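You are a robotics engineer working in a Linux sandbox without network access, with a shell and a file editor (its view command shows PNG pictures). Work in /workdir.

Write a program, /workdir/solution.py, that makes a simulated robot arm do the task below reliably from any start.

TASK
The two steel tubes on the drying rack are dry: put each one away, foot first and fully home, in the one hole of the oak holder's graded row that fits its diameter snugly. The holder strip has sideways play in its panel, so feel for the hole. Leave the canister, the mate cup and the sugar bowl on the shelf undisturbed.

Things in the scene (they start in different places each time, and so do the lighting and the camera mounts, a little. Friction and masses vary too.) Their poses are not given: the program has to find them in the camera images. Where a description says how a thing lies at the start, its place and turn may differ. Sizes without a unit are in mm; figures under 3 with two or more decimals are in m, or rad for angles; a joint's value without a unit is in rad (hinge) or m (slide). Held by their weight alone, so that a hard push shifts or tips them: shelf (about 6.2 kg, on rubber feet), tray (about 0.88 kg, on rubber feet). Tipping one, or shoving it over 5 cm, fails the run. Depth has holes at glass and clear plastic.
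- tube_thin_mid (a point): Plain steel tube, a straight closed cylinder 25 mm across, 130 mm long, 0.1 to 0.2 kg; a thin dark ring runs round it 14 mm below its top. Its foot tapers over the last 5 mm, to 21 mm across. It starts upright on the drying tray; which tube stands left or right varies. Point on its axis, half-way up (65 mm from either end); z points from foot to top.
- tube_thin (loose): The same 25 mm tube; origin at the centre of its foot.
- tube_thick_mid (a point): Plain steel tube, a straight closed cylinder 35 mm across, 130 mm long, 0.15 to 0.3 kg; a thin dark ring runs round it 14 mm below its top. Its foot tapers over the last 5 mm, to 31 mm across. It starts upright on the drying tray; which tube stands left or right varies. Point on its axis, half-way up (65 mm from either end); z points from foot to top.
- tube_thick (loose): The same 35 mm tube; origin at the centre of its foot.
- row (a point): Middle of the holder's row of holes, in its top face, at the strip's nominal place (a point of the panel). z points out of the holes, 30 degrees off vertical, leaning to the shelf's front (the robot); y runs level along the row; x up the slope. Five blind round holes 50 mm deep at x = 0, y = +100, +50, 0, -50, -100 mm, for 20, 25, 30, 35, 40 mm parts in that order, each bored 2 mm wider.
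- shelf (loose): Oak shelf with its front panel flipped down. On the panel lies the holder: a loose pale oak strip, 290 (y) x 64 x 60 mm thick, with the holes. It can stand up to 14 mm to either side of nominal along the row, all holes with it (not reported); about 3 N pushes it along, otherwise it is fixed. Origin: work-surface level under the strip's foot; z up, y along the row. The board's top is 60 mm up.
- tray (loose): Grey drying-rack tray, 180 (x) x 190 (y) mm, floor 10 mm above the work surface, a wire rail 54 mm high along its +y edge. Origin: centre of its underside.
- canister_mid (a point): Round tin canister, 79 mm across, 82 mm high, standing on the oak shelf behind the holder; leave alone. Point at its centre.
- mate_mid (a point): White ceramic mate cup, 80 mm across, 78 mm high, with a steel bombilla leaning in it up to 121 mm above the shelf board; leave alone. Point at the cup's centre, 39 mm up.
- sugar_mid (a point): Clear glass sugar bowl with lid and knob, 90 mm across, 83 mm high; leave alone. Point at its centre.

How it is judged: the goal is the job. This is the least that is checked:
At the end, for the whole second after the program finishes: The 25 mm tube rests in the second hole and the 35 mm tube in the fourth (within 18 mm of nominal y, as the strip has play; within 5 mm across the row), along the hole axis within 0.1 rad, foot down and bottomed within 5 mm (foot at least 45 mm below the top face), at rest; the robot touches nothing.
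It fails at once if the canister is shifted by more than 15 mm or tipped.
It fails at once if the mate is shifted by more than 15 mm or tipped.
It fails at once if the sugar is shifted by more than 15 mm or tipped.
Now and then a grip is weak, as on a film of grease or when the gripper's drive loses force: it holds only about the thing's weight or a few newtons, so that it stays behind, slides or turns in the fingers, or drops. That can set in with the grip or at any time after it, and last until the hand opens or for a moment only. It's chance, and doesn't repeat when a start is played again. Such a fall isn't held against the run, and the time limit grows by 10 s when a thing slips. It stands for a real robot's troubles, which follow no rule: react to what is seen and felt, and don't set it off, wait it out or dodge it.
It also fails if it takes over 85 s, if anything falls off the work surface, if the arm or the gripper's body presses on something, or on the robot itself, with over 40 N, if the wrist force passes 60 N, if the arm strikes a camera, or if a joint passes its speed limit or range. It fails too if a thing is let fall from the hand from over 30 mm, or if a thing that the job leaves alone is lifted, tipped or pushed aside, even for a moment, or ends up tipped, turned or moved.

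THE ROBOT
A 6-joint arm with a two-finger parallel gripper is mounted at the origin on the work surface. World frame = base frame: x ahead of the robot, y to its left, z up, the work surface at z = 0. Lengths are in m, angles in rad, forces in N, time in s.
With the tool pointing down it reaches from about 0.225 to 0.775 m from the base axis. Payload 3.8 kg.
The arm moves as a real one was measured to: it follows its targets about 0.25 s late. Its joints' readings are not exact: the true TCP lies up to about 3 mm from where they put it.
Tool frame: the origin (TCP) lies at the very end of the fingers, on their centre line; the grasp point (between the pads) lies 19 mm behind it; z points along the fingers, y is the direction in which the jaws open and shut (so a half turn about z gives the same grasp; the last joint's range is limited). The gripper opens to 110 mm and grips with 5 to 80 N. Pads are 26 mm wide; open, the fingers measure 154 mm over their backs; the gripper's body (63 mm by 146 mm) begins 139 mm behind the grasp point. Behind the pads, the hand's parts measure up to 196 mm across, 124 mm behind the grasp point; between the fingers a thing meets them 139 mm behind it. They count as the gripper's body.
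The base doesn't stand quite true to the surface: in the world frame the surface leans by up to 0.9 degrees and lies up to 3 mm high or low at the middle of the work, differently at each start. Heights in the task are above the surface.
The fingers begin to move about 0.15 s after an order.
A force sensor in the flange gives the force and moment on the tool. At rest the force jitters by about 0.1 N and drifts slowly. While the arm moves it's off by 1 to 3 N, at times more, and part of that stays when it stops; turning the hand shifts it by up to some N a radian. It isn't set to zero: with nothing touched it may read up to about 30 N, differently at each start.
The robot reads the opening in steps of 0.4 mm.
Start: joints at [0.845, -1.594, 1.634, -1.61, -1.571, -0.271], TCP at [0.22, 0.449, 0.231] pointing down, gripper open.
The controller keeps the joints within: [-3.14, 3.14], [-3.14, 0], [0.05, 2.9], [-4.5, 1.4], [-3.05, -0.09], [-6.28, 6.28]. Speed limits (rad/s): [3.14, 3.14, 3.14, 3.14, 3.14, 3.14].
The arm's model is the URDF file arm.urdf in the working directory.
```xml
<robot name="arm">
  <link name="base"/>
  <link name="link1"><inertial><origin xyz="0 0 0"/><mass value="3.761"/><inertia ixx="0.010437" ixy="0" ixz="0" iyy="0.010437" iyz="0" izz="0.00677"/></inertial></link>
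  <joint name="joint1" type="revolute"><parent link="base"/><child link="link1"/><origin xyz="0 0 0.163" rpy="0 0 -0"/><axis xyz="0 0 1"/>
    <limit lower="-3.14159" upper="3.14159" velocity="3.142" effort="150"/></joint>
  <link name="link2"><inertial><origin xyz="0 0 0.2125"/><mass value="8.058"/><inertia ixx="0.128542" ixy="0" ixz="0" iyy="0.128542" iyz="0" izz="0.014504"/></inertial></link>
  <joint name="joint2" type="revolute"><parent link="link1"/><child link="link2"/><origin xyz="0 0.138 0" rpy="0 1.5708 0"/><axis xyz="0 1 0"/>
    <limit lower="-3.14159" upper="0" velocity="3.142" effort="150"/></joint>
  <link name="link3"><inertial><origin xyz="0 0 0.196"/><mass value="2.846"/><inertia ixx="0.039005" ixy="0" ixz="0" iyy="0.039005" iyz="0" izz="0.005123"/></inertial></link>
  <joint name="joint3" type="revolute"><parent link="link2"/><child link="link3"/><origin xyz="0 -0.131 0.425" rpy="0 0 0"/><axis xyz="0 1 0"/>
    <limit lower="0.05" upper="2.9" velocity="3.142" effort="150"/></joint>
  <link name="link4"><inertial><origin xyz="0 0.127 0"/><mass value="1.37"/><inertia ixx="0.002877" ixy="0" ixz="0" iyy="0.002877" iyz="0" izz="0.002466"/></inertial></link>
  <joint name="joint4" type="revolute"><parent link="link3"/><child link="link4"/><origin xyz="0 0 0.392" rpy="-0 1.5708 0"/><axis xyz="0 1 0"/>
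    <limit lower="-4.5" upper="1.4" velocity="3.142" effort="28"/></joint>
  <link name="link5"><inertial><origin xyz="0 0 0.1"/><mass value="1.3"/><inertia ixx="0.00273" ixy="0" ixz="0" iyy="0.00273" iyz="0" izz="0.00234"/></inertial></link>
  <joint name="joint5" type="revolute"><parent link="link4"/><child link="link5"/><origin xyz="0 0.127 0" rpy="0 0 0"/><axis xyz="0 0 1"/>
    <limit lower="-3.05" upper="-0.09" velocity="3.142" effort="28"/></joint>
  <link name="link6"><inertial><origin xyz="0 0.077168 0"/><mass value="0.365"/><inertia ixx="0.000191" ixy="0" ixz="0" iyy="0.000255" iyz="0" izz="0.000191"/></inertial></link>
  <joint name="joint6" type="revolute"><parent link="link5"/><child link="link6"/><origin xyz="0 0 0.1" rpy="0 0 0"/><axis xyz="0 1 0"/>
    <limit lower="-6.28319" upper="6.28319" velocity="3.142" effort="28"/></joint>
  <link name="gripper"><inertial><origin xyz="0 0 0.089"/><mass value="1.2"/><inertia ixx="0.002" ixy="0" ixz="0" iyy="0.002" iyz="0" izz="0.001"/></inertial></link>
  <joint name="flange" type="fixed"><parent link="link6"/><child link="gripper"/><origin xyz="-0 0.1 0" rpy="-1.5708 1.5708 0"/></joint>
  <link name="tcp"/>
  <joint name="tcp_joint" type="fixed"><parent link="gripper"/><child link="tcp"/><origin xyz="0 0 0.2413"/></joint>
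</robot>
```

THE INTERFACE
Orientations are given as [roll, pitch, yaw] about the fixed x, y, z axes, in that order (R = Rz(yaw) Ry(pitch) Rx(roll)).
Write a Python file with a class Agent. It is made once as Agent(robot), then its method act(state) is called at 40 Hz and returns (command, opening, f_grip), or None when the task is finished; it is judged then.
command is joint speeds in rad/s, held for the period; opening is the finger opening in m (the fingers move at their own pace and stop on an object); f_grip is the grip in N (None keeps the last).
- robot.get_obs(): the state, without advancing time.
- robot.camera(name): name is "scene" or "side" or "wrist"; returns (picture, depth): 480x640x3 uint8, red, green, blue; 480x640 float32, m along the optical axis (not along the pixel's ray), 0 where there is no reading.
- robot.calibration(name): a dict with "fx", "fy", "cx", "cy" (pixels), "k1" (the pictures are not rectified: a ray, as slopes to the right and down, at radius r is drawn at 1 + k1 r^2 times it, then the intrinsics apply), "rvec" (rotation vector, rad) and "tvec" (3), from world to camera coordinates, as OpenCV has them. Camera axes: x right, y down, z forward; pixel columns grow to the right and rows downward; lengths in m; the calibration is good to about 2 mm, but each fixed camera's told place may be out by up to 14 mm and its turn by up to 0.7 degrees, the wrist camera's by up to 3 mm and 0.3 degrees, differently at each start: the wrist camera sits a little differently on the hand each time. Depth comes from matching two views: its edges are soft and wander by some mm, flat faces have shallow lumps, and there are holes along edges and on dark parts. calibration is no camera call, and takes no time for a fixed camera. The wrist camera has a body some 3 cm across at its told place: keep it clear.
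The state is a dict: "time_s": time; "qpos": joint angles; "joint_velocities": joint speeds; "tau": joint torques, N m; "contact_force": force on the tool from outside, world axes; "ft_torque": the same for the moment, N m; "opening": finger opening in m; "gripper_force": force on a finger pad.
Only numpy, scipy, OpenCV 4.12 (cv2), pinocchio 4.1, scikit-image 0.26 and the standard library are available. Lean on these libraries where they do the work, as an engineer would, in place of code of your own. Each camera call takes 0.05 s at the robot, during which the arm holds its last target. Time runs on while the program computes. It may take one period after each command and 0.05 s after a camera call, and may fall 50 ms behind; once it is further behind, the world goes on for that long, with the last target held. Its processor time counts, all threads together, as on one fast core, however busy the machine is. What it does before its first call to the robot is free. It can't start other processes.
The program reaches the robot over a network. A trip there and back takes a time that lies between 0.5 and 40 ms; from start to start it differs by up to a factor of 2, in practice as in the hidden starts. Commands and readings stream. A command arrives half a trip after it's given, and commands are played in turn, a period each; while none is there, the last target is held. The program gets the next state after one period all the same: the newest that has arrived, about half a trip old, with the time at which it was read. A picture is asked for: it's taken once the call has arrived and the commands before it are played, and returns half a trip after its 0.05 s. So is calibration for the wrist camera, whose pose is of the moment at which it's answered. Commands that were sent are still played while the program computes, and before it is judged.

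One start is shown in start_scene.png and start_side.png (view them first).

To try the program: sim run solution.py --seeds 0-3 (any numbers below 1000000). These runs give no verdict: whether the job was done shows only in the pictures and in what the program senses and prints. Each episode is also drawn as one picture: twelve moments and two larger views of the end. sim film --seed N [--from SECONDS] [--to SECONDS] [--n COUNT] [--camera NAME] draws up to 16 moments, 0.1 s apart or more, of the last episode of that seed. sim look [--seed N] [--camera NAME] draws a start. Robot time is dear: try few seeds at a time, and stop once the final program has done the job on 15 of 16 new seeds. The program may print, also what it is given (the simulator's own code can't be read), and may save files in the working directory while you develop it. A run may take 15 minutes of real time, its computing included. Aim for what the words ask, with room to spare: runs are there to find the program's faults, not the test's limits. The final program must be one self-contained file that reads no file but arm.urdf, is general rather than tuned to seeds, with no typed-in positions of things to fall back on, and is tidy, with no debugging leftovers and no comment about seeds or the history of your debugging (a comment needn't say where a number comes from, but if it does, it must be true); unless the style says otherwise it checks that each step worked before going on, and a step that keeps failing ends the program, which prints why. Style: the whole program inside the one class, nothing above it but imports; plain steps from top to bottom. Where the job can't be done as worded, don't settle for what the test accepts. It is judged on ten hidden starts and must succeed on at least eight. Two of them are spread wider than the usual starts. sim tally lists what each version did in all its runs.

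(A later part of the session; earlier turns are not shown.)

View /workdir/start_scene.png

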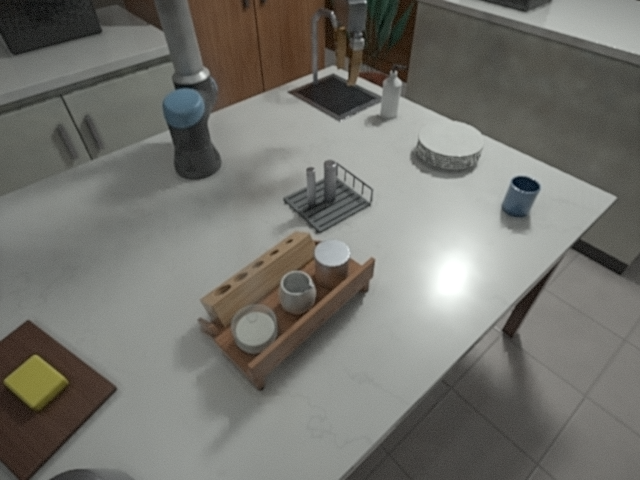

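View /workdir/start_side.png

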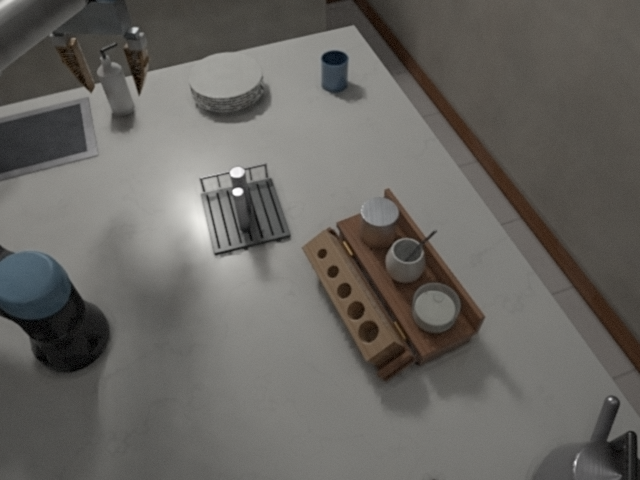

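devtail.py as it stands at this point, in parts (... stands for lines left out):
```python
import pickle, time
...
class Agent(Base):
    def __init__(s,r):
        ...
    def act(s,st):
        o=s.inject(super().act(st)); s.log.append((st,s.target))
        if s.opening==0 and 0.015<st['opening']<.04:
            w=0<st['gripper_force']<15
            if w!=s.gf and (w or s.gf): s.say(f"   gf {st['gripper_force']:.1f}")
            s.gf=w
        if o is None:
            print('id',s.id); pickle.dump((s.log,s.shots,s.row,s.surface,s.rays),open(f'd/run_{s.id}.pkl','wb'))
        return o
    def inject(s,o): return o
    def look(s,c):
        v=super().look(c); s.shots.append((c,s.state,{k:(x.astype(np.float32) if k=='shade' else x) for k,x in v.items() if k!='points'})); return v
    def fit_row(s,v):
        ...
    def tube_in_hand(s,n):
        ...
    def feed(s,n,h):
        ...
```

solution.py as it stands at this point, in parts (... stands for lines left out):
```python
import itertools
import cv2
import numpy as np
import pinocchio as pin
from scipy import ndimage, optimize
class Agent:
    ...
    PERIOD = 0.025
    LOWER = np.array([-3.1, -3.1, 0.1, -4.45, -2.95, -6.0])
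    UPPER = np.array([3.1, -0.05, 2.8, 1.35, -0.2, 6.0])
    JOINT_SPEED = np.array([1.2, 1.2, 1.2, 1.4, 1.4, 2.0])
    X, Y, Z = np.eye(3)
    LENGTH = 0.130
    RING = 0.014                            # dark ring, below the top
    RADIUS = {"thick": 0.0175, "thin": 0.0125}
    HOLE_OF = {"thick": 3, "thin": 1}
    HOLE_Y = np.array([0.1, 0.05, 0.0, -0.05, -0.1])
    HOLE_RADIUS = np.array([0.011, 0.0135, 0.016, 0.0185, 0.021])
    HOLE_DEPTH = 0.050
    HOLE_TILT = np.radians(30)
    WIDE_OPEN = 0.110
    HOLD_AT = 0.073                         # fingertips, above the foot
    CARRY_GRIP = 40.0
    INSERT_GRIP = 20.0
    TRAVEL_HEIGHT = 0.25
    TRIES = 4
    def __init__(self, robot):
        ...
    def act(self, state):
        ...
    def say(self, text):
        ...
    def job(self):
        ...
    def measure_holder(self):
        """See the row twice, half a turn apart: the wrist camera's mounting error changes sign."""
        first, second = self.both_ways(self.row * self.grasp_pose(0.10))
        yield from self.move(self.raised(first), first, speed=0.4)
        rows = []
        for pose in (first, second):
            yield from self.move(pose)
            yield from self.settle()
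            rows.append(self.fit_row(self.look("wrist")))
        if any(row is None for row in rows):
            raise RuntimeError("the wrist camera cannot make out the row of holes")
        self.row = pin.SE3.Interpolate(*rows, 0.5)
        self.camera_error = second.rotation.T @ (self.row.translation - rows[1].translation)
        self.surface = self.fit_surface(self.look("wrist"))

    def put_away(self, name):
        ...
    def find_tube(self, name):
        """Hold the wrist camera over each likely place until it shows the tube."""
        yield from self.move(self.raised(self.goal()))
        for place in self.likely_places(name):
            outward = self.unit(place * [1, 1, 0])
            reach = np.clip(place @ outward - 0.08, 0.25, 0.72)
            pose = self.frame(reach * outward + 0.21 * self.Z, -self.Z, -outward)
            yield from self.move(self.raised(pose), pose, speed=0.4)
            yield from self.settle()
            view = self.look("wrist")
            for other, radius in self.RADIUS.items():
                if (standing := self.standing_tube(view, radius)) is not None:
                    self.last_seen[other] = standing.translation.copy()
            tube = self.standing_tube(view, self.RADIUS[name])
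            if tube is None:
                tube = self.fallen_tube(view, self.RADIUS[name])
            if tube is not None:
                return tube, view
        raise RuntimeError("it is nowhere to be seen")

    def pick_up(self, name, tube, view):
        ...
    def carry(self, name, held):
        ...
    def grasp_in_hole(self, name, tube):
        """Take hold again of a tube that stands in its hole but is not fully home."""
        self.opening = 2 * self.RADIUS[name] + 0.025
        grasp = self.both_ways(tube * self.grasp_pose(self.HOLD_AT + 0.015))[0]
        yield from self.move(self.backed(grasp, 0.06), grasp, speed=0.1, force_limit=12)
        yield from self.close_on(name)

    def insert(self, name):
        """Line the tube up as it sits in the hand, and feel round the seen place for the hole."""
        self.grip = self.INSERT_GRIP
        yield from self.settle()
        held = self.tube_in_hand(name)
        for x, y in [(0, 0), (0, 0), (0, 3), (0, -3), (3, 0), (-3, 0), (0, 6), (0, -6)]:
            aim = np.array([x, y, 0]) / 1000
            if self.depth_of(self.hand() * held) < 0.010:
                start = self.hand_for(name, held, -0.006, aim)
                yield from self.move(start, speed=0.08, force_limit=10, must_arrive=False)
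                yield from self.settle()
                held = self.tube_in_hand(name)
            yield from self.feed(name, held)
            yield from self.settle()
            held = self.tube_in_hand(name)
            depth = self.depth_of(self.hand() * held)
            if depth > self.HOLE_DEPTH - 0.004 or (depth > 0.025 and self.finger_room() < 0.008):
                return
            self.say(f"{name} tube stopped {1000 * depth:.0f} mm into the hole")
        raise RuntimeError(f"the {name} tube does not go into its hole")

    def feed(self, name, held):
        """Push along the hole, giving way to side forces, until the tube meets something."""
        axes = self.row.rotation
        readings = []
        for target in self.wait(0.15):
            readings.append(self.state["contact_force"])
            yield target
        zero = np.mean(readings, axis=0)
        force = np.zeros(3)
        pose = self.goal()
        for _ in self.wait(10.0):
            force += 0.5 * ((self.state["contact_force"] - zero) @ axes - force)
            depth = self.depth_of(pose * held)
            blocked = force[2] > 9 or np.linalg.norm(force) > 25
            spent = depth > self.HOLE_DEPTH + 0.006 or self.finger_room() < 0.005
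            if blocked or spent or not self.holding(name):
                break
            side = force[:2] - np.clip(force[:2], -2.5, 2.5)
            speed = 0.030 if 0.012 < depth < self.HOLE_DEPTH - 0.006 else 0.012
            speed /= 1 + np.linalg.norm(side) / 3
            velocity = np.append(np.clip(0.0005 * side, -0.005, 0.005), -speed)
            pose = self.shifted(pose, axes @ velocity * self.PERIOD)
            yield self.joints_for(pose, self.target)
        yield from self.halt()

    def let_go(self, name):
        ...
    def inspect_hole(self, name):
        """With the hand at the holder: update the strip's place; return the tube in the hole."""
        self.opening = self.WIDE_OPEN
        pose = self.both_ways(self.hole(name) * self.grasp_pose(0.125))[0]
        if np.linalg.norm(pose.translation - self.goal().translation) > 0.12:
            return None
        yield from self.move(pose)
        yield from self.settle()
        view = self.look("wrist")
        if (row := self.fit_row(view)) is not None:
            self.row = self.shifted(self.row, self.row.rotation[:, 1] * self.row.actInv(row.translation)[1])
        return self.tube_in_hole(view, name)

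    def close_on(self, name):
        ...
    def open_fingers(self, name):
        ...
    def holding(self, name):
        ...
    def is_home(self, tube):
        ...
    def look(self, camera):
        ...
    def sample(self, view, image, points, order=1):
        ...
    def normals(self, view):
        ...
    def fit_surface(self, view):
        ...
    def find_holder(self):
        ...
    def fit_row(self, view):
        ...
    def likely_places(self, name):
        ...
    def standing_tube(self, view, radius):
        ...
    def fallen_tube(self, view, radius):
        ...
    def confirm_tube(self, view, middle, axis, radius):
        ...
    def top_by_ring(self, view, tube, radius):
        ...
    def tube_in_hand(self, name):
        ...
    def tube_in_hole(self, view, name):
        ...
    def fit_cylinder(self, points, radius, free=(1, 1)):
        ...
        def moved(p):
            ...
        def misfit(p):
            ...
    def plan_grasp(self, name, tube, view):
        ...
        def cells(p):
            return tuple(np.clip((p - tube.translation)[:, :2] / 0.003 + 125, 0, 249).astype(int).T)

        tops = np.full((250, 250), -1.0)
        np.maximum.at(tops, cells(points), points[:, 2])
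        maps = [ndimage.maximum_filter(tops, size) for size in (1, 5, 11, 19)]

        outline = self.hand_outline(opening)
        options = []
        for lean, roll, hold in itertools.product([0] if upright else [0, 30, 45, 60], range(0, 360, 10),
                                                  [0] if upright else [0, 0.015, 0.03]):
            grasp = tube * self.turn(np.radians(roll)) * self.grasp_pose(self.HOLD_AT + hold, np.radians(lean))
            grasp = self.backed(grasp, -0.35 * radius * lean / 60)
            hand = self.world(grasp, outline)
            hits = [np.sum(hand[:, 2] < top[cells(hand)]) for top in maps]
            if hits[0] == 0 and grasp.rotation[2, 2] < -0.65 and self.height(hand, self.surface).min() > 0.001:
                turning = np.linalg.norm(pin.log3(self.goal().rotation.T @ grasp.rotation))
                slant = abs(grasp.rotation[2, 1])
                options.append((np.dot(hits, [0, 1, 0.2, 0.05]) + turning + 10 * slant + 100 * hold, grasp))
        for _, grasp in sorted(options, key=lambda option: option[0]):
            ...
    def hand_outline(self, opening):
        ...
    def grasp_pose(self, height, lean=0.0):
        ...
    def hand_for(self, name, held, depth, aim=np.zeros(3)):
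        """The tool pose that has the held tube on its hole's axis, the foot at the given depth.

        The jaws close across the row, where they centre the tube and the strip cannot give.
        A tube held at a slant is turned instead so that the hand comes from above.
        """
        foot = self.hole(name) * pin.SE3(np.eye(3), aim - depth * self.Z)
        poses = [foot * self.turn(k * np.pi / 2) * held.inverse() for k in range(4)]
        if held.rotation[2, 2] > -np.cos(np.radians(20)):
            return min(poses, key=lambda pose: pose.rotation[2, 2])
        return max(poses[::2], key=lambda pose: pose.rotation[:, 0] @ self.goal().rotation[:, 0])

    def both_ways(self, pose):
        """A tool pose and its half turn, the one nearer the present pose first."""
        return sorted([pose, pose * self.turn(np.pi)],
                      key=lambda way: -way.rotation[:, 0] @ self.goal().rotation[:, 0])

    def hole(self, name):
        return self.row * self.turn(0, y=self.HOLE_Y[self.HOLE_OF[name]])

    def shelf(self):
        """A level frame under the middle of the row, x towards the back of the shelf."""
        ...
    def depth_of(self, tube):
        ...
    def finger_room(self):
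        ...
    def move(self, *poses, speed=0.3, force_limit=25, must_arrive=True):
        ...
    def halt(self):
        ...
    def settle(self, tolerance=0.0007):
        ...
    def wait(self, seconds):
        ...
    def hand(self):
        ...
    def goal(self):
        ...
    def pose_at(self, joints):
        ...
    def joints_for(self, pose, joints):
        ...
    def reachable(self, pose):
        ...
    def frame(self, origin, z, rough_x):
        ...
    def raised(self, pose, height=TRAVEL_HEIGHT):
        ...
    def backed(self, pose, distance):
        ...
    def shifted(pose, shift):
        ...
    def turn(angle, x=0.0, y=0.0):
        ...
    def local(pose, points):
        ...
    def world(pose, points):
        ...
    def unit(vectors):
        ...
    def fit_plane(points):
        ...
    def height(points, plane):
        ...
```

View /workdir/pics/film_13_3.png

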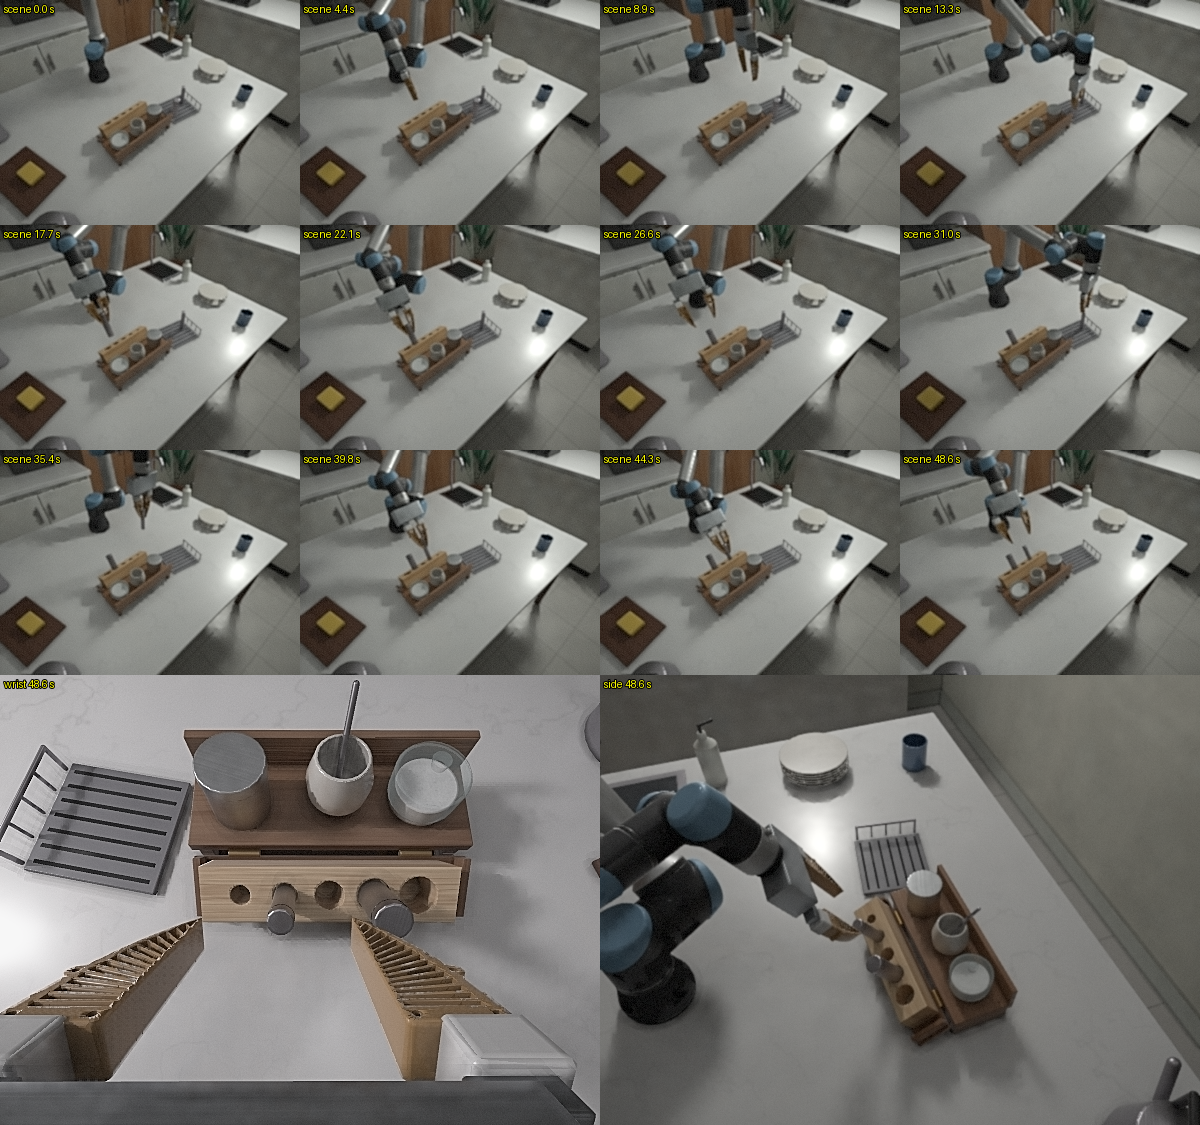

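```bash
cd /workdir; rm d/run_*; python3 - <<'E'
s=open('solution.py').read()
def rep(a,b):
    global s
    assert s.count(a)==1,a
    s=s.replace(a,b)
rep("self.both_ways(self.row * self.grasp_pose(0.10))","self.across_row(self.row, 0.10)")
rep("self.both_ways(tube * self.grasp_pose(self.HOLD_AT + 0.015))[0]","self.across_row(tube, self.HOLD_AT + 0.015)[0]")
rep("self.both_ways(self.hole(name) * self.grasp_pose(0.125))[0]","self.across_row(self.hole(name), 0.11)[0]")
rep('''    def both_ways(self, pose):
        """A tool pose and its half turn, the one nearer the present pose first."""
        return sorted([pose, pose * self.turn(np.pi)],
                      key=lambda way: -way.rotation[:, 0] @ self.goal().rotation[:, 0])
''','''    def across_row(self, place, height):
        """The two tool poses over a place on the row with the jaws across it, the nearer first."""
        poses = [place * self.turn(angle) * self.grasp_pose(height) for angle in (np.pi / 2, -np.pi / 2)]
        return sorted(poses, key=self.turn_to)

    def turn_to(self, pose):
        return np.linalg.norm(pin.log3(self.goal().rotation.T @ pose.rotation))
''')
rep("return max(poses[::2], key=lambda pose: pose.rotation[:, 0] @ self.goal().rotation[:, 0])","return min(poses[1::2], key=self.turn_to)")
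rep('''                turning = np.linalg.norm(pin.log3(self.goal().rotation.T @ grasp.rotation))
                slant = abs(grasp.rotation[2, 1])
                options.append((np.dot(hits, [0, 1, 0.2, 0.05]) + turning + 10 * slant + 100 * hold, grasp))
''','''                crowding = np.dot(hits[1:], [1, 0.2, 0.05])
                jaw_slant = abs(grasp.rotation[2, 1])
                options.append((crowding + 3 * self.turn_to(grasp) + 10 * jaw_slant + 100 * hold, grasp))
''')
rep('''            outward = self.unit(place * [1, 1, 0])
            reach = np.clip(place @ outward - 0.08, 0.25, 0.72)
            pose = self.frame(reach * outward + 0.21 * self.Z, -self.Z, -outward)
            yield from self.move(self.raised(pose), pose, speed=0.4)
''','''            heading = self.unit(self.goal().rotation[:, 0] * [1, 1, 0])
            spot = place * [1, 1, 0] + 0.08 * heading
            spot = self.unit(spot) * np.clip(np.linalg.norm(spot), 0.27, 0.75)
            pose = self.frame(spot + 0.22 * self.Z, -self.Z, heading)
            yield from self.move(self.raised(self.goal(), 0.22), pose, speed=0.4)
''')
rep('''        yield from self.move(self.raised(self.goal()))
        for place''','''        for place''')
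rep('''            if self.depth_of(self.hand() * held) < 0.010:
                start = self.hand_for(name, held, -0.006, aim)
                yield from self.move(start, speed=0.08, force_limit=10, must_arrive=False)
                yield from self.settle()
                held = self.tube_in_hand(name)
''','''            if self.depth_of(self.hand() * held) < 0.010:
                held = yield from self.line_up(name, held, aim)
''')
rep('''    def feed(self''','''    def line_up(self, name, held, aim):
        """Bring the foot to just above the hole, once more if the tube has moved in the hand."""
        for _ in range(2):
            start = self.hand_for(name, held, -0.006, aim)
            yield from self.move(start, speed=0.08, force_limit=10, must_arrive=False)
            yield from self.settle()
            before, held = held, self.tube_in_hand(name)
            if abs(before.actInv(held.translation)[0]) < 0.0015:
                break
        return held

    def feed(self''')
open('solution.py','w').write(s)
s=open('devtail.py').read()
rep('''    def look(s,c):
        v=super().look(c); s.shots.append((c,s.state,{k:(x.astype(np.float32) if k=='shade' else x) for k,x in v.items() if k!='points'})); return v
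''','''    def fallen_tube(s,v,r):
        if len(s.shots)<5: s.shots.append((r,s.state,{k:(x.astype(np.float16) if k=='shade' else x) for k,x in v.items() if k!='points'}))
        t=super().fallen_tube(v,r); s.say(f"   fallen {None if t is None else (t.translation*1e3,t.rotation[:,2])}"); return t
    def likely_places(s,n):
        for p in super().likely_places(n):
            s.say(f"   place {p}"); yield p
    def plan_grasp(s,n,t,v):
        g,o=super().plan_grasp(n,t,v); s.say(f"   grasp {g.translation*1e3} z {g.rotation[:,2]} x {g.rotation[:,0]}"); return g,o
''')
rep("(s.log,s.shots,s.row,s.surface,s.rays)","(s.log,s.shots,s.row,s.surface)")
open('devtail.py','w').write(s)
E
cat solution.py devtail.py > dev.py; sim run dev.py --seeds 4-11
```

```text
seed 4: ran (43.63 s, 1.75 s of it while the program computed)
  peaks (forces smoothed over 0.04 s; joint_speed as a share of its limit): {'wrist_N': 25.42, 'joint_speed': 0.63}
  printed:
      3.0 s     row [ 7.06  5.42 -5.5 ] at [ 0.57 -0.12  0.08] camerr [0. 0. 0.]
      6.0 s     row [ 5.7   6.39 -5.43] at [ 0.57 -0.12  0.08] camerr [0. 0. 0.]
      6.0 s     place [0.58 0.21 0.13]
      8.7 s     grasp [602.52 237.53  79.85] z [-0.01 -0.01 -1.  ] x [ 0.17  0.98 -0.01]
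     12.6 s     held [ 1.19  0.   71.1 ] pitch -0.5 inhole [-53.38 408.24 -28.11] op 0.0326
     16.3 s     held [ 1.52  0.   71.37] pitch -0.7 inhole [-0.46  0.42 49.52] op 0.0330
     18.1 s     held [ 1.18  0.   71.37] pitch -0.5 inhole [-0.44 -0.25  5.83] op 0.0330
     21.7 s     feed max before bottom [0.73 1.1  0.72] end [-3.66 -0.67 16.45]
     22.0 s     held [ 0.54  0.   70.92] pitch -0.3 inhole [ -0.17  -1.42 -49.02] op 0.0330
     24.4 s     row [-0.69 -0.28  0.16] at [ 0.58 -0.12  0.08] camerr [-0.48  0.68  0.04]
     24.4 s  thick tube is home, 49.2 mm deep
     24.4 s     place [0.58 0.17 0.01]
     26.9 s     grasp [580.31 174.47  80.32] z [-0.01 -0.01 -1.  ] x [ 0.17  0.98 -0.01]
     30.9 s     held [-0.1   0.   71.19] pitch -0.5 inhole [-63.87 241.53 -22.09] op 0.0222
     34.1 s     held [-0.52  0.   71.44] pitch -0.3 inhole [-0.3  -0.4  49.63] op 0.0226
     35.8 s     held [-0.5   0.   71.55] pitch -0.4 inhole [-0.29  0.06  5.85] op 0.0226
     39.4 s     feed max before bottom [0.91 0.83 0.92] end [-3.19  0.04 14.46]
     39.7 s     held [-1.35  0.   70.96] pitch 0.2 inhole [ -0.05  -0.92 -49.36] op 0.0226
     42.0 s     row [ 0.58  0.28 -0.32] at [ 0.58 -0.12  0.08] camerr [-0.48  0.68  0.04]
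     42.0 s  thin tube is home, 49.8 mm deep
     42.0 s  both tubes are home
    id 16769550
seed 5: ran (43.9 s, 1.8 s of it while the program computed)
  peaks (forces smoothed over 0.04 s; joint_speed as a share of its limit): {'wrist_N': 21.93, 'joint_speed': 0.63}
  printed:
      3.3 s     row [ 2.51  3.29 -8.31] at [ 0.64 -0.19  0.08] camerr [0. 0. 0.]
      6.3 s     row [-0.87  0.61 -8.28] at [ 0.64 -0.19  0.08] camerr [0. 0. 0.]
      6.3 s     place [0.49 0.14 0.13]
      8.9 s     grasp [509.96 116.86  79.26] z [-0.    0.01 -1.  ] x [0.   1.   0.01]
     12.1 s     gf 13.9
     12.5 s     gf 41.3
     13.0 s     held [-0.57  0.   73.12] pitch -0.0 inhole [-164.18  347.25   33.53] op 0.0314
     16.6 s     held [-0.55  0.   73.4 ] pitch -0.0 inhole [-0.32  0.08 49.58] op 0.0326
     18.2 s     held [-0.8   0.   73.38] pitch 0.1 inhole [-0.3  -0.18  5.98] op 0.0326
     22.1 s     feed max before bottom [1.48 1.14 0.92] end [-0.44  0.93  3.66]
     22.1 s     held [-1.27  0.   68.77] pitch 0.5 inhole [ -0.15  -0.82 -49.  ] op 0.0326
     24.3 s     row [-0.53 -0.06  0.2 ] at [ 0.64 -0.19  0.08] camerr [1.34 1.69 0.02]
     24.3 s  thick tube is home, 49.0 mm deep
     24.3 s     place [0.46 0.19 0.01]
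     26.9 s     grasp [456.87 189.06  80.23] z [-0.    0.01 -1.  ] x [0.   1.   0.01]
     31.0 s     held [-0.36  0.   70.95] pitch 0.1 inhole [-213.7   315.33   64.94] op 0.0210
     34.5 s     held [-0.76  0.   71.17] pitch 0.3 inhole [-0.32 -0.35 49.63] op 0.0222
     36.1 s     held [-0.62  0.   71.17] pitch 0.2 inhole [-0.31  0.2   5.96] op 0.0222
     39.8 s     feed max before bottom [0.91 1.18 0.82] end [-2.01  0.71 15.3 ]
     40.1 s     held [-0.11  0.   70.82] pitch -0.1 inhole [  0.43   0.44 -48.83] op 0.0222
     42.4 s     row [ 0.44  0.3  -0.15] at [ 0.64 -0.19  0.08] camerr [1.34 1.69 0.02]
     42.4 s  thin tube is home, 49.7 mm deep
     42.4 s  both tubes are home
    id 16769354
seed 6: ran (45.92 s, 1.93 s of it while the program computed)
  peaks (forces smoothed over 0.04 s; joint_speed as a share of its limit): {'wrist_N': 21.86, 'joint_speed': 0.63}
  printed:
      3.3 s     row [-4.07 -4.04  3.99] at [ 0.53 -0.22  0.08] camerr [0. 0. 0.]
      6.3 s     row [-6.82 -1.32  4.05] at [ 0.53 -0.22  0.08] camerr [0. 0. 0.]
      6.3 s     place [0.58 0.24 0.13]
      9.3 s     grasp [521.01 262.72  85.66] z [-0.01  0.   -1.  ] x [0. 1. 0.]
     13.4 s     held [ 1.68  0.   70.86] pitch -0.7 inhole [-41.66 533.59 -33.12] op 0.0322
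     17.4 s     held [ 2.16  0.   71.19] pitch -0.9 inhole [-0.34  0.59 49.52] op 0.0326
     19.1 s     held [ 1.63  0.   71.18] pitch -0.5 inhole [-0.31 -0.4   5.93] op 0.0326
     22.7 s     feed max before bottom [0.82 1.07 0.8 ] end [-3.11  0.53 13.39]
     23.1 s     held [ 2.58  0.   70.64] pitch -1.2 inhole [ -0.13  -0.35 -48.68] op 0.0326
     25.6 s     row [-0.68 -0.03  0.15] at [ 0.52 -0.22  0.08] camerr [-1.36  1.38  0.03]
     25.6 s  thick tube is home, 48.8 mm deep
     25.6 s     place [0.62 0.24 0.01]
     28.5 s     grasp [623.95 235.57  84.2 ] z [-0.01  0.   -1.  ] x [0. 1. 0.]
     32.5 s     held [ 0.97  0.   71.03] pitch -1.1 inhole [ 48.11 409.83 -85.63] op 0.0222
     36.3 s     held [ 1.    0.   71.07] pitch -1.2 inhole [-0.28  0.11 49.85] op 0.0226
     37.9 s     held [ 0.55  0.   71.25] pitch -0.9 inhole [-0.25 -0.39  5.81] op 0.0226
     41.5 s     feed max before bottom [1.71 1.9  1.4 ] end [-1.93  0.53 13.5 ]
     41.9 s     held [ 1.26  0.   70.65] pitch -1.4 inhole [  0.21  -0.12 -48.89] op 0.0226
     44.4 s     row [ 0.71  0.14 -0.16] at [ 0.52 -0.22  0.08] camerr [-1.36  1.38  0.03]
     44.4 s  thin tube is home, 49.3 mm deep
     44.4 s  both tubes are home
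    id 16769354
seed 7: ran (46.2 s, 1.77 s of it while the program computed)
  peaks (forces smoothed over 0.04 s; joint_speed as a share of its limit): {'wrist_N': 21.96, 'joint_speed': 0.63}
  printed:
      3.4 s     row [ 2.52 -8.01 -7.08] at [ 0.52 -0.24  0.08] camerr [0. 0. 0.]
      6.2 s     row [ 2.13 -4.8  -7.01] at [ 0.52 -0.24  0.08] camerr [0. 0. 0.]
      6.2 s     place [0.42 0.31 0.13]
      9.4 s     grasp [419.96 362.68  86.25] z [ 0.01  0.01 -1.  ] x [0.17 0.98 0.01]
     13.3 s     held [ 1.36  0.   71.31] pitch -0.7 inhole [-168.68  646.98   41.28] op 0.0326
     17.7 s     held [ 1.49  0.   71.51] pitch -0.8 inhole [-0.33  0.23 49.65] op 0.0330
     19.4 s     held [ 1.25  0.   71.5 ] pitch -0.7 inhole [-0.31 -0.13  5.95] op 0.0330
     23.0 s     feed max before bottom [0.69 0.89 0.98] end [-2.31 -0.91 12.99]
     23.3 s     held [ 1.32  0.   71.23] pitch -0.8 inhole [ -0.18  -0.77 -49.08] op 0.0330
     25.8 s     row [-0.95 -0.35  0.22] at [ 0.53 -0.25  0.08] camerr [-1.61  0.19  0.04]
     25.8 s  thick tube is home, 49.4 mm deep
     25.8 s     place [0.44 0.26 0.01]
     28.7 s     grasp [437.46 263.33  84.93] z [ 0.01  0.01 -1.  ] x [0.17 0.98 0.01]
     32.7 s     held [ 0.09  0.   70.99] pitch -0.7 inhole [-145.51  448.92   27.35] op 0.0222
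     36.5 s     held [ 0.1   0.   71.29] pitch -0.7 inhole [-0.27  0.06 49.61] op 0.0226
     38.2 s     held [ 0.56  0.   71.22] pitch -0.9 inhole [-0.24  0.54  6.04] op 0.0226
     41.8 s     feed max before bottom [0.87 1.33 1.14] end [-2.27 -0.31 15.33]
     42.2 s     held [ 0.56  0.   70.74] pitch -1.0 inhole [  0.2   -0.07 -49.31] op 0.0226
     44.7 s     row [ 0.59  0.28 -0.22] at [ 0.53 -0.25  0.08] camerr [-1.61  0.19  0.04]
     44.7 s  thin tube is home, 49.8 mm deep
     44.7 s  both tubes are home
    id 16769354
seed 8: ran (52.86 s, 1.96 s of it while the program computed)
  peaks (forces smoothed over 0.04 s; joint_speed as a share of its limit): {'wrist_N': 19.63, 'joint_speed': 0.63}
  printed:
      3.4 s     row [ 4.34 13.79 -6.59] at [ 0.65 -0.23  0.08] camerr [0. 0. 0.]
      6.3 s     row [ 4.05 17.38 -6.57] at [ 0.65 -0.23  0.08] camerr [0. 0. 0.]
      6.3 s     place [0.44 0.14 0.11]
      9.1 s     grasp [405.06 166.05  81.89] z [-0.01 -0.   -1.  ] x [-0.17  0.98 -0.  ]
     13.2 s     held [ 0.41  0.   71.13] pitch -0.4 inhole [-203.13  463.03   61.19] op 0.0322
     17.0 s     held [ 0.25  0.   71.41] pitch -0.3 inhole [-0.36 -0.06 49.54] op 0.0326
     18.6 s     held [ 0.36  0.   71.44] pitch -0.3 inhole [-0.33  0.22  5.91] op 0.0326
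     22.2 s     feed max before bottom [1.11 1.28 1.04] end [-2.3   1.19 13.05]
     22.5 s     held [-0.55  0.   71.06] pitch 0.3 inhole [  0.09  -1.3  -48.56] op 0.0326
     24.8 s     row [-0.42 -0.17  0.03] at [ 0.66 -0.22  0.08] camerr [-1.79  0.14  0.01]
     24.8 s  thick tube is home, 49.4 mm deep
     24.8 s     place [0.47 0.11 0.01]
     27.4 s     grasp [469.83 114.65  81.47] z [-0.01 -0.   -1.  ] x [-0.17  0.98 -0.  ]
     31.5 s     held [ 0.49  0.   90.33] pitch -0.6 inhole [-162.92  304.38   15.06] op 0.0222
     33.7 s  thin tube: it slipped as it was lifted
     34.6 s     place [0.47 0.11 0.01]
     36.0 s     grasp [469.98 115.1   81.57] z [-0.01 -0.   -1.  ] x [-0.17  0.98 -0.  ]
     40.0 s     held [ 0.14  0.   71.23] pitch -0.6 inhole [-153.03  304.41   31.51] op 0.0210
     43.4 s     held [-0.32  0.   71.61] pitch -0.5 inhole [-0.29 -0.39 49.49] op 0.0222
     45.0 s     held [-0.47  0.   71.69] pitch -0.3 inhole [-0.27 -0.06  5.92] op 0.0222
     48.6 s     feed max before bottom [0.9  1.12 1.2 ] end [-2.15  0.69 13.27]
     48.9 s     held [-0.31  0.   71.39] pitch -0.5 inhole [  0.33  -0.59 -48.86] op 0.0222
     51.3 s     row [ 0.62  0.04 -0.14] at [ 0.66 -0.22  0.08] camerr [-1.79  0.14  0.01]
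     51.3 s  thin tube is home, 49.5 mm deep
     51.3 s  both tubes are home
    id 16839913
seed 9: ran (44.98 s, 1.84 s of it while the program computed)
  peaks (forces smoothed over 0.04 s; joint_speed as a share of its limit): {'wrist_N': 22.75, 'joint_speed': 0.63}
  printed:
      3.4 s     row [  8.02 -12.82  -4.1 ] at [ 0.5  -0.21  0.08] camerr [0. 0. 0.]
      6.3 s     row [  3.28 -12.83  -4.01] at [ 0.5  -0.21  0.08] camerr [0. 0. 0.]
      6.3 s     place [0.54 0.14 0.12]
      9.1 s     grasp [588.19 119.8   79.87] z [-0.01 -0.01 -1.  ] x [-0.87  0.5   0.  ]
     13.4 s     held [ 0.16  0.   71.66] pitch -0.1 inhole [  74.36  379.93 -103.19] op 0.0322
     17.2 s     held [ 0.21  0.   71.95] pitch -0.2 inhole [-0.37  0.2  49.55] op 0.0326
     18.8 s     held [-0.13  0.   72.01] pitch 0.1 inhole [-0.32 -0.19  5.85] op 0.0326
     22.4 s     feed max before bottom [1.28 1.56 0.99] end [-3.52  1.74 15.8 ]
     22.8 s     held [-0.18  0.   71.56] pitch 0.1 inhole [ -0.38  -0.92 -48.89] op 0.0326
     25.1 s     row [-0.83 -0.5  -0.35] at [ 0.51 -0.22  0.08] camerr [0.01 2.37 0.05]
     25.1 s  thick tube is home, 49.2 mm deep
     25.1 s     place [0.51 0.15 0.01]
     27.7 s     grasp [506.94 151.19  80.69] z [-0.01 -0.01 -1.  ] x [-0.17  0.98 -0.01]
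     31.8 s     held [ 0.62  0.   71.75] pitch -0.2 inhole [  8.14 321.69 -64.29] op 0.0222
     35.1 s     held [ 0.38  0.   71.94] pitch 0.0 inhole [-0.24 -0.16 49.74] op 0.0222
     36.8 s     held [ 0.66  0.   71.96] pitch -0.2 inhole [-0.19  0.35  6.01] op 0.0222
     40.7 s     feed max before bottom [1.33 0.92 0.84] end [-0.19  0.22  2.32]
     41.1 s     held [ 0.24  0.   66.65] pitch 0.5 inhole [ -0.26  -0.15 -48.33] op 0.0222
     43.5 s     row [0.39 0.2  0.19] at [ 0.51 -0.22  0.08] camerr [0.01 2.37 0.05]
     43.5 s  thin tube is home, 49.3 mm deep
     43.5 s  both tubes are home
    id 16842704
seed 10: ran (44.93 s, 1.88 s of it while the program computed)
  peaks (forces smoothed over 0.04 s; joint_speed as a share of its limit): {'wrist_N': 24.02, 'joint_speed': 0.63}
  printed:
      3.3 s     row [  2.39 -16.77  -6.39] at [ 0.49 -0.22  0.08] camerr [0. 0. 0.]
      6.3 s     row [  5.52 -11.96  -6.36] at [ 0.49 -0.22  0.08] camerr [0. 0. 0.]
      6.3 s     place [0.5  0.19 0.13]
      9.1 s     grasp [455.25 192.24  83.31] z [-0.01  0.   -1.  ] x [ 0.17  0.98 -0.  ]
     13.2 s     held [ 0.96  0.   71.38] pitch -0.5 inhole [-107.54  470.95    3.99] op 0.0322
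     17.0 s     held [ 0.88  0.   71.59] pitch -0.4 inhole [-0.33  0.02 49.67] op 0.0326
     18.7 s     held [ 0.92  0.   71.68] pitch -0.4 inhole [-0.3   0.15  5.86] op 0.0326
     22.3 s     feed max before bottom [1.01 0.72 1.03] end [-2.72  1.74 15.49]
     22.7 s     held [ 0.89  0.   71.11] pitch -0.4 inhole [ -0.18  -0.45 -49.17] op 0.0326
     24.9 s     row [-1.03 -0.56  0.04] at [ 0.5  -0.24  0.08] camerr [-2.4  -1.57  0.02]
     24.9 s  thick tube is home, 49.1 mm deep
     24.9 s     place [0.55 0.17 0.01]
     27.7 s     grasp [547.42 172.72  82.2 ] z [-0.01  0.   -1.  ] x [ 0.17  0.98 -0.  ]
     31.8 s     held [ 0.28  0.   71.68] pitch -0.7 inhole [-26.47 363.39 -43.52] op 0.0210
     35.3 s     held [-0.    0.   71.93] pitch -0.4 inhole [-0.23 -0.23 49.68] op 0.0222
     36.9 s     held [ 0.12  0.   71.91] pitch -0.6 inhole [-0.2   0.17  6.02] op 0.0222
     40.6 s     feed max before bottom [1.15 1.05 1.23] end [-1.93  0.38 14.85]
     41.0 s     held [-0.46  0.   71.61] pitch -0.3 inhole [  0.36  -0.91 -49.45] op 0.0222
     43.3 s     row [ 0.32  0.57 -0.2 ] at [ 0.5  -0.24  0.08] camerr [-2.4  -1.57  0.02]
     43.3 s  thin tube is home, 49.6 mm deep
     43.3 s  both tubes are home
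    id 16844750
seed 11: ran (46.37 s, 1.9 s of it while the program computed)
  peaks (forces smoothed over 0.04 s; joint_speed as a share of its limit): {'wrist_N': 21.31, 'joint_speed': 0.63}
  printed:
      3.3 s     row [-3.49 -0.21 -2.26] at [ 0.57 -0.24  0.08] camerr [0. 0. 0.]
      6.2 s     row [-8.48  6.1  -2.14] at [ 0.57 -0.24  0.08] camerr [0. 0. 0.]
      6.2 s     place [0.62 0.21 0.12]
      9.2 s     grasp [608.88 199.53  76.23] z [ 0.   -0.01 -1.  ] x [ 0.17  0.98 -0.01]
     13.3 s     held [ 0.02  0.   71.35] pitch -0.4 inhole [-60.7  486.42 -24.26] op 0.0322
     17.4 s     held [ 0.17  0.   71.59] pitch -0.6 inhole [-0.36  0.24 49.6 ] op 0.0326
     19.0 s     held [-0.01  0.   71.53] pitch -0.5 inhole [-0.35 -0.08  5.98] op 0.0326
     22.6 s     feed max before bottom [1.39 1.07 0.88] end [-2.17 -0.2  13.72]
     23.0 s     held [-0.08  0.   71.2 ] pitch -0.4 inhole [  0.1   -0.75 -49.19] op 0.0326
     25.4 s     row [-0.59 -0.38  0.21] at [ 0.57 -0.24  0.08] camerr [-3.15  2.49  0.07]
     25.4 s  thick tube is home, 49.4 mm deep
     25.4 s     place [0.65 0.25 0.  ]
     28.4 s     grasp [653.77 254.88  76.13] z [ 0.   -0.01 -1.  ] x [ 0.17  0.98 -0.01]
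     32.5 s     held [-0.29  0.   71.48] pitch -0.2 inhole [-30.98 448.98 -41.41] op 0.0222
     36.4 s     held [-0.17  0.   71.63] pitch -0.3 inhole [-0.28  0.17 49.73] op 0.0222
     38.1 s     held [ 0.02  0.   71.75] pitch -0.3 inhole [-0.25  0.24  5.86] op 0.0222
     42.0 s     feed max before bottom [0.8  1.12 1.13] end [-0.89  0.55  2.84]
     42.4 s     held [ 0.1  0.  67.1] pitch -0.5 inhole [ -0.37   0.31 -48.81] op 0.0222
     44.8 s     row [ 0.59  0.66 -0.1 ] at [ 0.57 -0.24  0.08] camerr [-3.15  2.49  0.07]
     44.8 s  thin tube is home, 50.0 mm deep
     44.8 s  both tubes are home
    id 16872171
seed 4 drawn, picture: /workdir/pics/film_21_4.png
seed 5 drawn, picture: /workdir/pics/film_21_5.png
seed 6 drawn, picture: /workdir/pics/film_21_6.png
seed 7 drawn, picture: /workdir/pics/film_21_7.png
seed 8 drawn, picture: /workdir/pics/film_21_8.png
seed 9 drawn, picture: /workdir/pics/film_21_9.png
seed 10 drawn, picture: /workdir/pics/film_21_10.png
seed 11 drawn, picture: /workdir/pics/film_21_11.png
8 run
```

```bash
cd /workdir; rm d/run_*; cat > droptail.py <<'E'
Dev=Agent
class Agent(Dev):
    t_drop=None
    def carry(s,n,h):
        rng=np.random.default_rng(int(abs(s.log[0][0]['contact_force'][0])*1000))
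        which=rng.choice(['thick','thin']);dt=rng.uniform(.2,3.8)
        if s.t_drop is None and n==which: s.t_drop=s.state['time_s']+dt; s.say(f'   TEST drop {n} after {dt:.1f}')
        yield from super().carry(n,h)
    def inject(s,o):
        if o is not None and s.t_drop and 0<s.state['time_s']-s.t_drop<.35: return o[0],.042,o[2]
        return o
E
cat solution.py devtail.py droptail.py > drop.py; sim run drop.py --seeds 12-17 | grep -v ' row '
```

```text
seed 12: ran (56.98 s, 2.19 s of it while the program computed)
  peaks (forces smoothed over 0.04 s; joint_speed as a share of its limit): {'wrist_N': 22.84, 'joint_speed': 0.63}
  printed:
      6.0 s     place [0.48 0.23 0.11]
      8.7 s     grasp [456.48 167.29  82.72] z [ 0.01 -0.01 -1.  ] x [ 0.17  0.98 -0.01]
     13.0 s     held [-1.15  0.   71.3 ] pitch -0.3 inhole [-146.43  349.31   25.24] op 0.0326
     16.5 s     held [-0.86  0.   71.55] pitch -0.4 inhole [-0.44  0.38 49.55] op 0.0330
     18.2 s     held [-1.17  0.   71.55] pitch -0.2 inhole [-0.43 -0.19  5.85] op 0.0330
     21.8 s     feed max before bottom [1.23 0.9  0.62] end [-3.24  0.28 14.3 ]
     22.2 s     held [-1.09  0.   71.14] pitch -0.3 inhole [ -0.34  -0.51 -49.47] op 0.0330
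     24.5 s  thick tube is home, 49.2 mm deep
     24.5 s     place [0.49 0.26 0.01]
     27.2 s     grasp [494.09 258.34  82.79] z [ 0.01 -0.01 -1.  ] x [ 0.17  0.98 -0.01]
     31.2 s     held [-0.31  0.   71.99] pitch -0.5 inhole [-123.45  345.7    11.96] op 0.0222
     31.2 s     TEST drop thin after 3.6
     34.7 s     held [-0.26  0.   72.25] pitch -0.6 inhole [-0.33  0.09 49.61] op 0.0226
     35.0 s     gf 0.0
     35.0 s     gf 0.0
     35.1 s     gf 0.4
     35.1 s     gf 0.0
     36.3 s  thin tube: it slipped out of the fingers
     38.9 s     place [ 0.5  -0.09  0.19]
     40.8 s     grasp [499.91 -92.42  75.34] z [ 0.01 -0.01 -1.  ] x [ 0.17  0.98 -0.01]
     43.7 s     gf 1.2
     43.7 s     gf 39.5
     44.9 s     held [ 2.48  0.   71.97] pitch -0.2 inhole [-87.53   0.07 -21.63] op 0.0214
     47.4 s     held [ 2.4   0.   72.34] pitch -0.2 inhole [-0.33 -0.03 49.49] op 0.0222
     49.1 s     held [ 2.43  0.   72.43] pitch -0.2 inhole [-0.31  0.09  5.84] op 0.0222
     52.8 s     feed max before bottom [0.89 1.09 0.82] end [-1.82  0.3  13.8 ]
     53.1 s     held [ 2.11  0.   71.98] pitch -0.0 inhole [  0.28  -0.53 -49.87] op 0.0222
     55.4 s  thin tube is home, 49.8 mm deep
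     55.4 s  both tubes are home
    id 16967685
seed 13: ran (62.31 s, 5.38 s of it while the program computed)
  peaks (forces smoothed over 0.04 s; joint_speed as a share of its limit): {'wrist_N': 21.05, 'joint_speed': 0.63}
  printed:
      6.1 s     place [0.53 0.24 0.13]
      9.1 s     grasp [572.43 277.74  83.89] z [-0.01 -0.   -1.  ] x [ 0.  1. -0.]
     13.0 s     held [ 0.02  0.   71.9 ] pitch -0.3 inhole [-111.35  504.33    5.55] op 0.0322
     13.9 s  thick tube: it dropped on the way
     14.4 s     place [0.57 0.28 0.16]
     15.6 s     grasp [573.51 278.53  84.03] z [-0.01 -0.   -1.  ] x [ 0.  1. -0.]
     19.6 s     held [ 0.21  0.   72.08] pitch -0.4 inhole [-110.52  505.41    5.03] op 0.0314
     23.6 s     held [ 0.62  0.   72.24] pitch -0.7 inhole [-0.44  0.5  49.62] op 0.0322
     25.4 s     held [ 0.38  0.   75.19] pitch -0.5 inhole [-0.43 -0.17  2.89] op 0.0322
     28.8 s     feed max before bottom [1.19 1.16 0.83] end [-2.27 -0.19 14.4 ]
     29.1 s     held [ 0.64  0.   74.86] pitch -0.7 inhole [  0.01  -0.51 -49.22] op 0.0322
     31.5 s  thick tube is home, 49.2 mm deep
     31.5 s     place [0.47 0.19 0.01]
     34.2 s     grasp [466.76 193.95  85.16] z [-0.01 -0.   -1.  ] x [ 0.17  0.98 -0.  ]
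     38.2 s     held [-0.13  0.   72.19] pitch -0.6 inhole [-195.93  312.01   54.8 ] op 0.0210
     38.2 s     TEST drop thin after 2.2
     40.6 s     gf 1.5
     40.7 s  thin tube: it dropped on the way
     42.3 s     place [ 0.55 -0.12  0.2 ]
     44.3 s     fallen None
     44.3 s     place [ 0.63 -0.24  0.09]
     46.5 s     fallen (array([ 326.48, -320.03,   13.8 ]), array([ 0.93, -0.37, -0.01]))
     46.5 s  thin tube: there is no room or reach to grasp it
     48.7 s     place [ 0.55 -0.12  0.2 ]
     50.6 s     fallen None
     50.6 s     place [ 0.59 -0.18  0.06]
     52.5 s     fallen None
     52.5 s     place [ 0.38 -0.34  0.02]
     54.8 s     fallen (array([ 322.97, -317.62,   13.83]), array([ 0.93, -0.37, -0.01]))
     54.8 s  thin tube: there is no room or reach to grasp it
     54.8 s     place [ 0.55 -0.12  0.2 ]
     56.8 s     fallen None
     56.8 s     place [ 0.59 -0.18  0.07]
     58.6 s     fallen None
     58.6 s     place [ 0.38 -0.34  0.02]
     60.7 s     fallen (array([ 322.81, -318.07,   13.57]), array([ 0.93, -0.37, -0.01]))
     60.7 s  thin tube: there is no room or reach to grasp it
     60.7 s  giving up: the thin tube is not home after 4 tries
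    id 16967768
seed 14: ran (39.53 s, 2.67 s of it while the program computed)
  peaks (forces smoothed over 0.04 s; joint_speed as a share of its limit): {'wrist_N': 9.97, 'joint_speed': 0.63}
  printed:
      6.5 s     place [ 0.8  -0.05  0.11]
      9.1 s     fallen None
      9.1 s     place [0.54 0.39 0.12]
     11.8 s     grasp [582.89 404.38  79.12] z [ 0.01 -0.01 -1.  ] x [ 0.5   0.87 -0.  ]
     15.8 s     held [-0.27  0.   71.74] pitch -0.4 inhole [ 20.02 723.64 -68.99] op 0.0322
     15.8 s     TEST drop thick after 2.5
     18.4 s     gf 0.1
     18.5 s     gf 0.0
     18.5 s  thick tube: it dropped on the way
     19.0 s     place [ 0.54 -0.07  0.25]
     20.4 s     fallen None
     20.4 s     place [ 0.46 -0.22  0.02]
     22.7 s     fallen (array([ 501.58, -165.71,   15.54]), array([-0.61, -0.79,  0.01]))
     22.7 s     grasp [ 459.06 -221.29   10.81] z [ 0.32  0.38 -0.87] x [-0.52 -0.7  -0.49]
     27.4 s     gf 3.3
     27.4 s     gf 40.0
     28.7 s     held [-64.13   0.    29.7 ] pitch 60.5 inhole [-123.01  174.16   19.21] op 0.0318
     31.9 s     held [-65.12   0.    30.44] pitch 60.5 inhole [-0.26  0.07 48.55] op 0.0326
     33.4 s     held [-65.14   0.    30.48] pitch 60.5 inhole [-0.2   0.1   6.34] op 0.0326
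     37.5 s     feed max before bottom [3.79 2.77 1.98] end [-3.64  2.77  8.46]
     37.5 s     held [-63.34   0.    32.02] pitch 58.9 inhole [ -3.47   0.38 -52.19] op 0.0326
     38.2 s  giving up: the arm cannot reach [ 0.65 -0.32  0.13]
    id 16967513
seed 15: ran (58.97 s, 2.98 s of it while the program computed)
  peaks (forces smoothed over 0.04 s; joint_speed as a share of its limit): {'wrist_N': 25.22, 'joint_speed': 0.63}
  printed:
      6.2 s     place [0.43 0.19 0.12]
      8.9 s     grasp [424.84 248.97  81.89] z [ 0.    0.01 -1.  ] x [0.17 0.98 0.01]
     12.8 s     held [ 0.1   0.   70.85] pitch -0.1 inhole [-162.33  473.22   35.96] op 0.0322
     12.8 s     TEST drop thick after 2.2
     15.2 s     gf 0.0
     15.2 s     gf 0.0
     15.2 s  thick tube: it dropped on the way
     17.3 s     place [ 0.4  -0.13  0.23]
     19.2 s     fallen None
     19.2 s     place [ 0.4  -0.28  0.02]
     21.2 s     fallen (array([ 400.55, -218.26,   10.01]), array([-0.02, -1.  , -0.02]))
     21.2 s     grasp [ 399.15 -288.1     3.61] z [ 0.06  0.51 -0.86] x [ 0.   -0.86 -0.51]
     25.5 s     gf 1.7
     25.6 s     gf 40.0
     26.8 s     held [-66.04   0.    31.31] pitch 59.5 inhole [-112.34   10.79   10.92] op 0.0318
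     30.3 s     held [-66.97   0.    32.11] pitch 59.5 inhole [-0.28  0.06 48.7 ] op 0.0326
     31.9 s     held [-67.46   0.    32.42] pitch 59.5 inhole [-0.14  0.05  5.71] op 0.0326
     35.8 s     feed max before bottom [2.42 1.26 0.8 ] end [-2.68  0.48  0.05]
     35.8 s     held [-66.2    0.    32.78] pitch 58.8 inhole [ -1.47   0.19 -52.79] op 0.0326
     39.7 s  thick tube is home, 48.7 mm deep
     39.7 s     place [0.44 0.15 0.01]
     42.2 s     grasp [447.09 150.99  80.53] z [ 0.    0.01 -1.  ] x [0.17 0.98 0.01]
     46.3 s     held [-0.24  0.   70.48] pitch -0.5 inhole [-128.75  280.31   16.46] op 0.0222
     49.5 s     held [-0.48  0.   70.74] pitch -0.3 inhole [-0.24 -0.2  49.66] op 0.0226
     51.1 s     held [-1.03  0.   70.84] pitch 0.0 inhole [-0.21 -0.5   5.9 ] op 0.0226
     54.7 s     feed max before bottom [0.82 0.79 1.1 ] end [-2.81  0.04 17.09]
     55.1 s     held [ 0.02  0.   70.21] pitch -0.6 inhole [  0.3    0.1  -48.74] op 0.0226
     57.4 s  thin tube is home, 49.4 mm deep
     57.4 s  both tubes are home
    id 16967519
seed 16: ran (59.27 s, 2.81 s of it while the program computed)
  peaks (forces smoothed over 0.04 s; joint_speed as a share of its limit): {'wrist_N': 21.15, 'joint_speed': 0.63}
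  printed:
      6.2 s     place [ 0.77 -0.39  0.12]
      8.8 s     fallen None
      8.8 s     place [0.59 0.11 0.13]
     11.6 s     grasp [599.5  158.79  85.33] z [-0.   -0.01 -1.  ] x [ 0.    1.   -0.01]
     15.5 s     held [-0.08  0.   72.08] pitch -0.2 inhole [-29.15 402.03 -42.53] op 0.0322
     15.5 s     TEST drop thick after 2.4
     18.1 s     gf 0.1
     18.1 s     gf 0.0
     18.1 s  thick tube: it dropped on the way
     19.8 s     place [ 0.49 -0.23  0.21]
     21.7 s     fallen (array([ 497.86, -253.14,   22.76]), array([-0.15, -0.99, -0.  ]))
     21.7 s     grasp [ 487.98 -322.35   17.18] z [ 0.13  0.49 -0.86] x [-0.09 -0.86 -0.5 ]
     26.5 s     gf 1.8
     26.5 s     gf 40.0
     27.7 s     held [-60.25   0.    30.12] pitch 59.2 inhole [-96.47 -16.5    0.96] op 0.0318
     31.2 s     held [-58.49   0.    38.22] pitch 55.6 inhole [-7.95  0.05 47.21] op 0.0310
     32.8 s     held [-58.48   0.    38.39] pitch 55.5 inhole [-0.33  0.07  5.95] op 0.0310
     36.6 s     feed max before bottom [0.97 1.55 1.05] end [-0.63  1.08 -0.15]
     36.6 s     held [-57.4    0.    38.32] pitch 55.1 inhole [ -0.92   0.19 -50.88] op 0.0310
     40.6 s  thick tube is home, 49.8 mm deep
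     40.6 s     place [0.57 0.08 0.01]
     43.0 s     grasp [565.37  84.07  85.93] z [-0.   -0.01 -1.  ] x [ 0.    1.   -0.01]
     47.0 s     held [-0.39  0.   71.98] pitch -0.5 inhole [-55.15 225.85 -27.42] op 0.0210
     50.1 s     held [-0.39  0.   72.28] pitch -0.4 inhole [-0.23  0.05 49.62] op 0.0222
     50.3 s     gf 10.9
     50.5 s     gf 20.0
     51.7 s     held [-0.3   0.   77.08] pitch -0.4 inhole [-0.2   0.1   1.22] op 0.0222
     55.0 s     feed max before bottom [1.25 0.74 1.21] end [-2.83 -0.08 14.84]
     55.4 s     held [-0.3   0.   76.86] pitch -0.5 inhole [  0.46  -0.35 -49.84] op 0.0222
     57.8 s  thin tube is home, 49.9 mm deep
     57.8 s  both tubes are home
    id 17011329
seed 17: ran (63.27 s, 2.98 s of it while the program computed)
  peaks (forces smoothed over 0.04 s; joint_speed as a share of its limit): {'wrist_N': 22.62, 'joint_speed': 0.63}
  printed:
      6.2 s     place [ 0.75 -0.43  0.11]
      8.8 s     fallen None
      8.8 s     place [0.45 0.31 0.13]
     12.2 s     grasp [426.09 278.59  86.39] z [ 0.    0.01 -1.  ] x [0.   1.   0.01]
     16.3 s     held [-0.54  0.   71.04] pitch 0.2 inhole [-174.91  551.59   43.83] op 0.0322
     16.3 s     TEST drop thick after 3.8
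     20.2 s     gf 0.0
     20.3 s  thick tube: it slipped out of the fingers
     21.8 s     place [ 0.51 -0.28  0.19]
     23.6 s     fallen (array([ 387.3 , -265.33,   13.96]), array([ 0.99, -0.15, -0.  ]))
     23.6 s     grasp [ 456.49 -275.53    8.61] z [-0.5   0.07 -0.87] x [ 0.86 -0.13 -0.5 ]
     27.5 s     gf 40.1
     28.7 s     held [-65.21   0.    33.03] pitch 59.3 inhole [-188.46    6.75   54.12] op 0.0302
     32.7 s     held [-66.12   0.    33.47] pitch 59.5 inhole [-0.02  0.08 48.8 ] op 0.0318
     34.2 s     held [-66.29   0.    33.6 ] pitch 59.5 inhole [-0.19  0.09  6.23] op 0.0318
     38.1 s     feed max before bottom [1.36 1.15 1.01] end [-0.85  0.79  0.77]
     38.1 s     held [-65.63   0.    33.6 ] pitch 59.3 inhole [ -0.59   0.14 -53.21] op 0.0318
     42.3 s  thick tube is home, 49.0 mm deep
     42.3 s     place [0.49 0.36 0.01]
     45.5 s     grasp [489.14 362.52  87.31] z [ 0.    0.01 -1.  ] x [0.   1.   0.01]
     49.5 s     held [-0.39  0.   71.29] pitch -0.1 inhole [-123.69  538.73   13.97] op 0.0210
     53.7 s     held [-0.07  0.   71.49] pitch -0.3 inhole [-0.25  0.38 49.7 ] op 0.0222
     55.3 s     held [ 0.33  0.   71.49] pitch -0.5 inhole [-0.23  0.47  6.01] op 0.0222
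     59.0 s     feed max before bottom [0.93 1.04 0.85] end [-1.94  1.16 16.25]
     59.3 s     held [ 0.19  0.   71.12] pitch -0.5 inhole [  0.43  -0.23 -49.06] op 0.0222
     61.6 s  thin tube is home, 49.6 mm deep
     61.6 s  both tubes are home
    id 17054030
seed 12 drawn, picture: /workdir/pics/film_27_12.png
seed 13 drawn, picture: /workdir/pics/film_27_13.png
seed 14 drawn, picture: /workdir/pics/film_27_14.png
seed 15 drawn, picture: /workdir/pics/film_27_15.png
seed 16 drawn, picture: /workdir/pics/film_27_16.png
seed 17 drawn, picture: /workdir/pics/film_27_17.png
6 run
```

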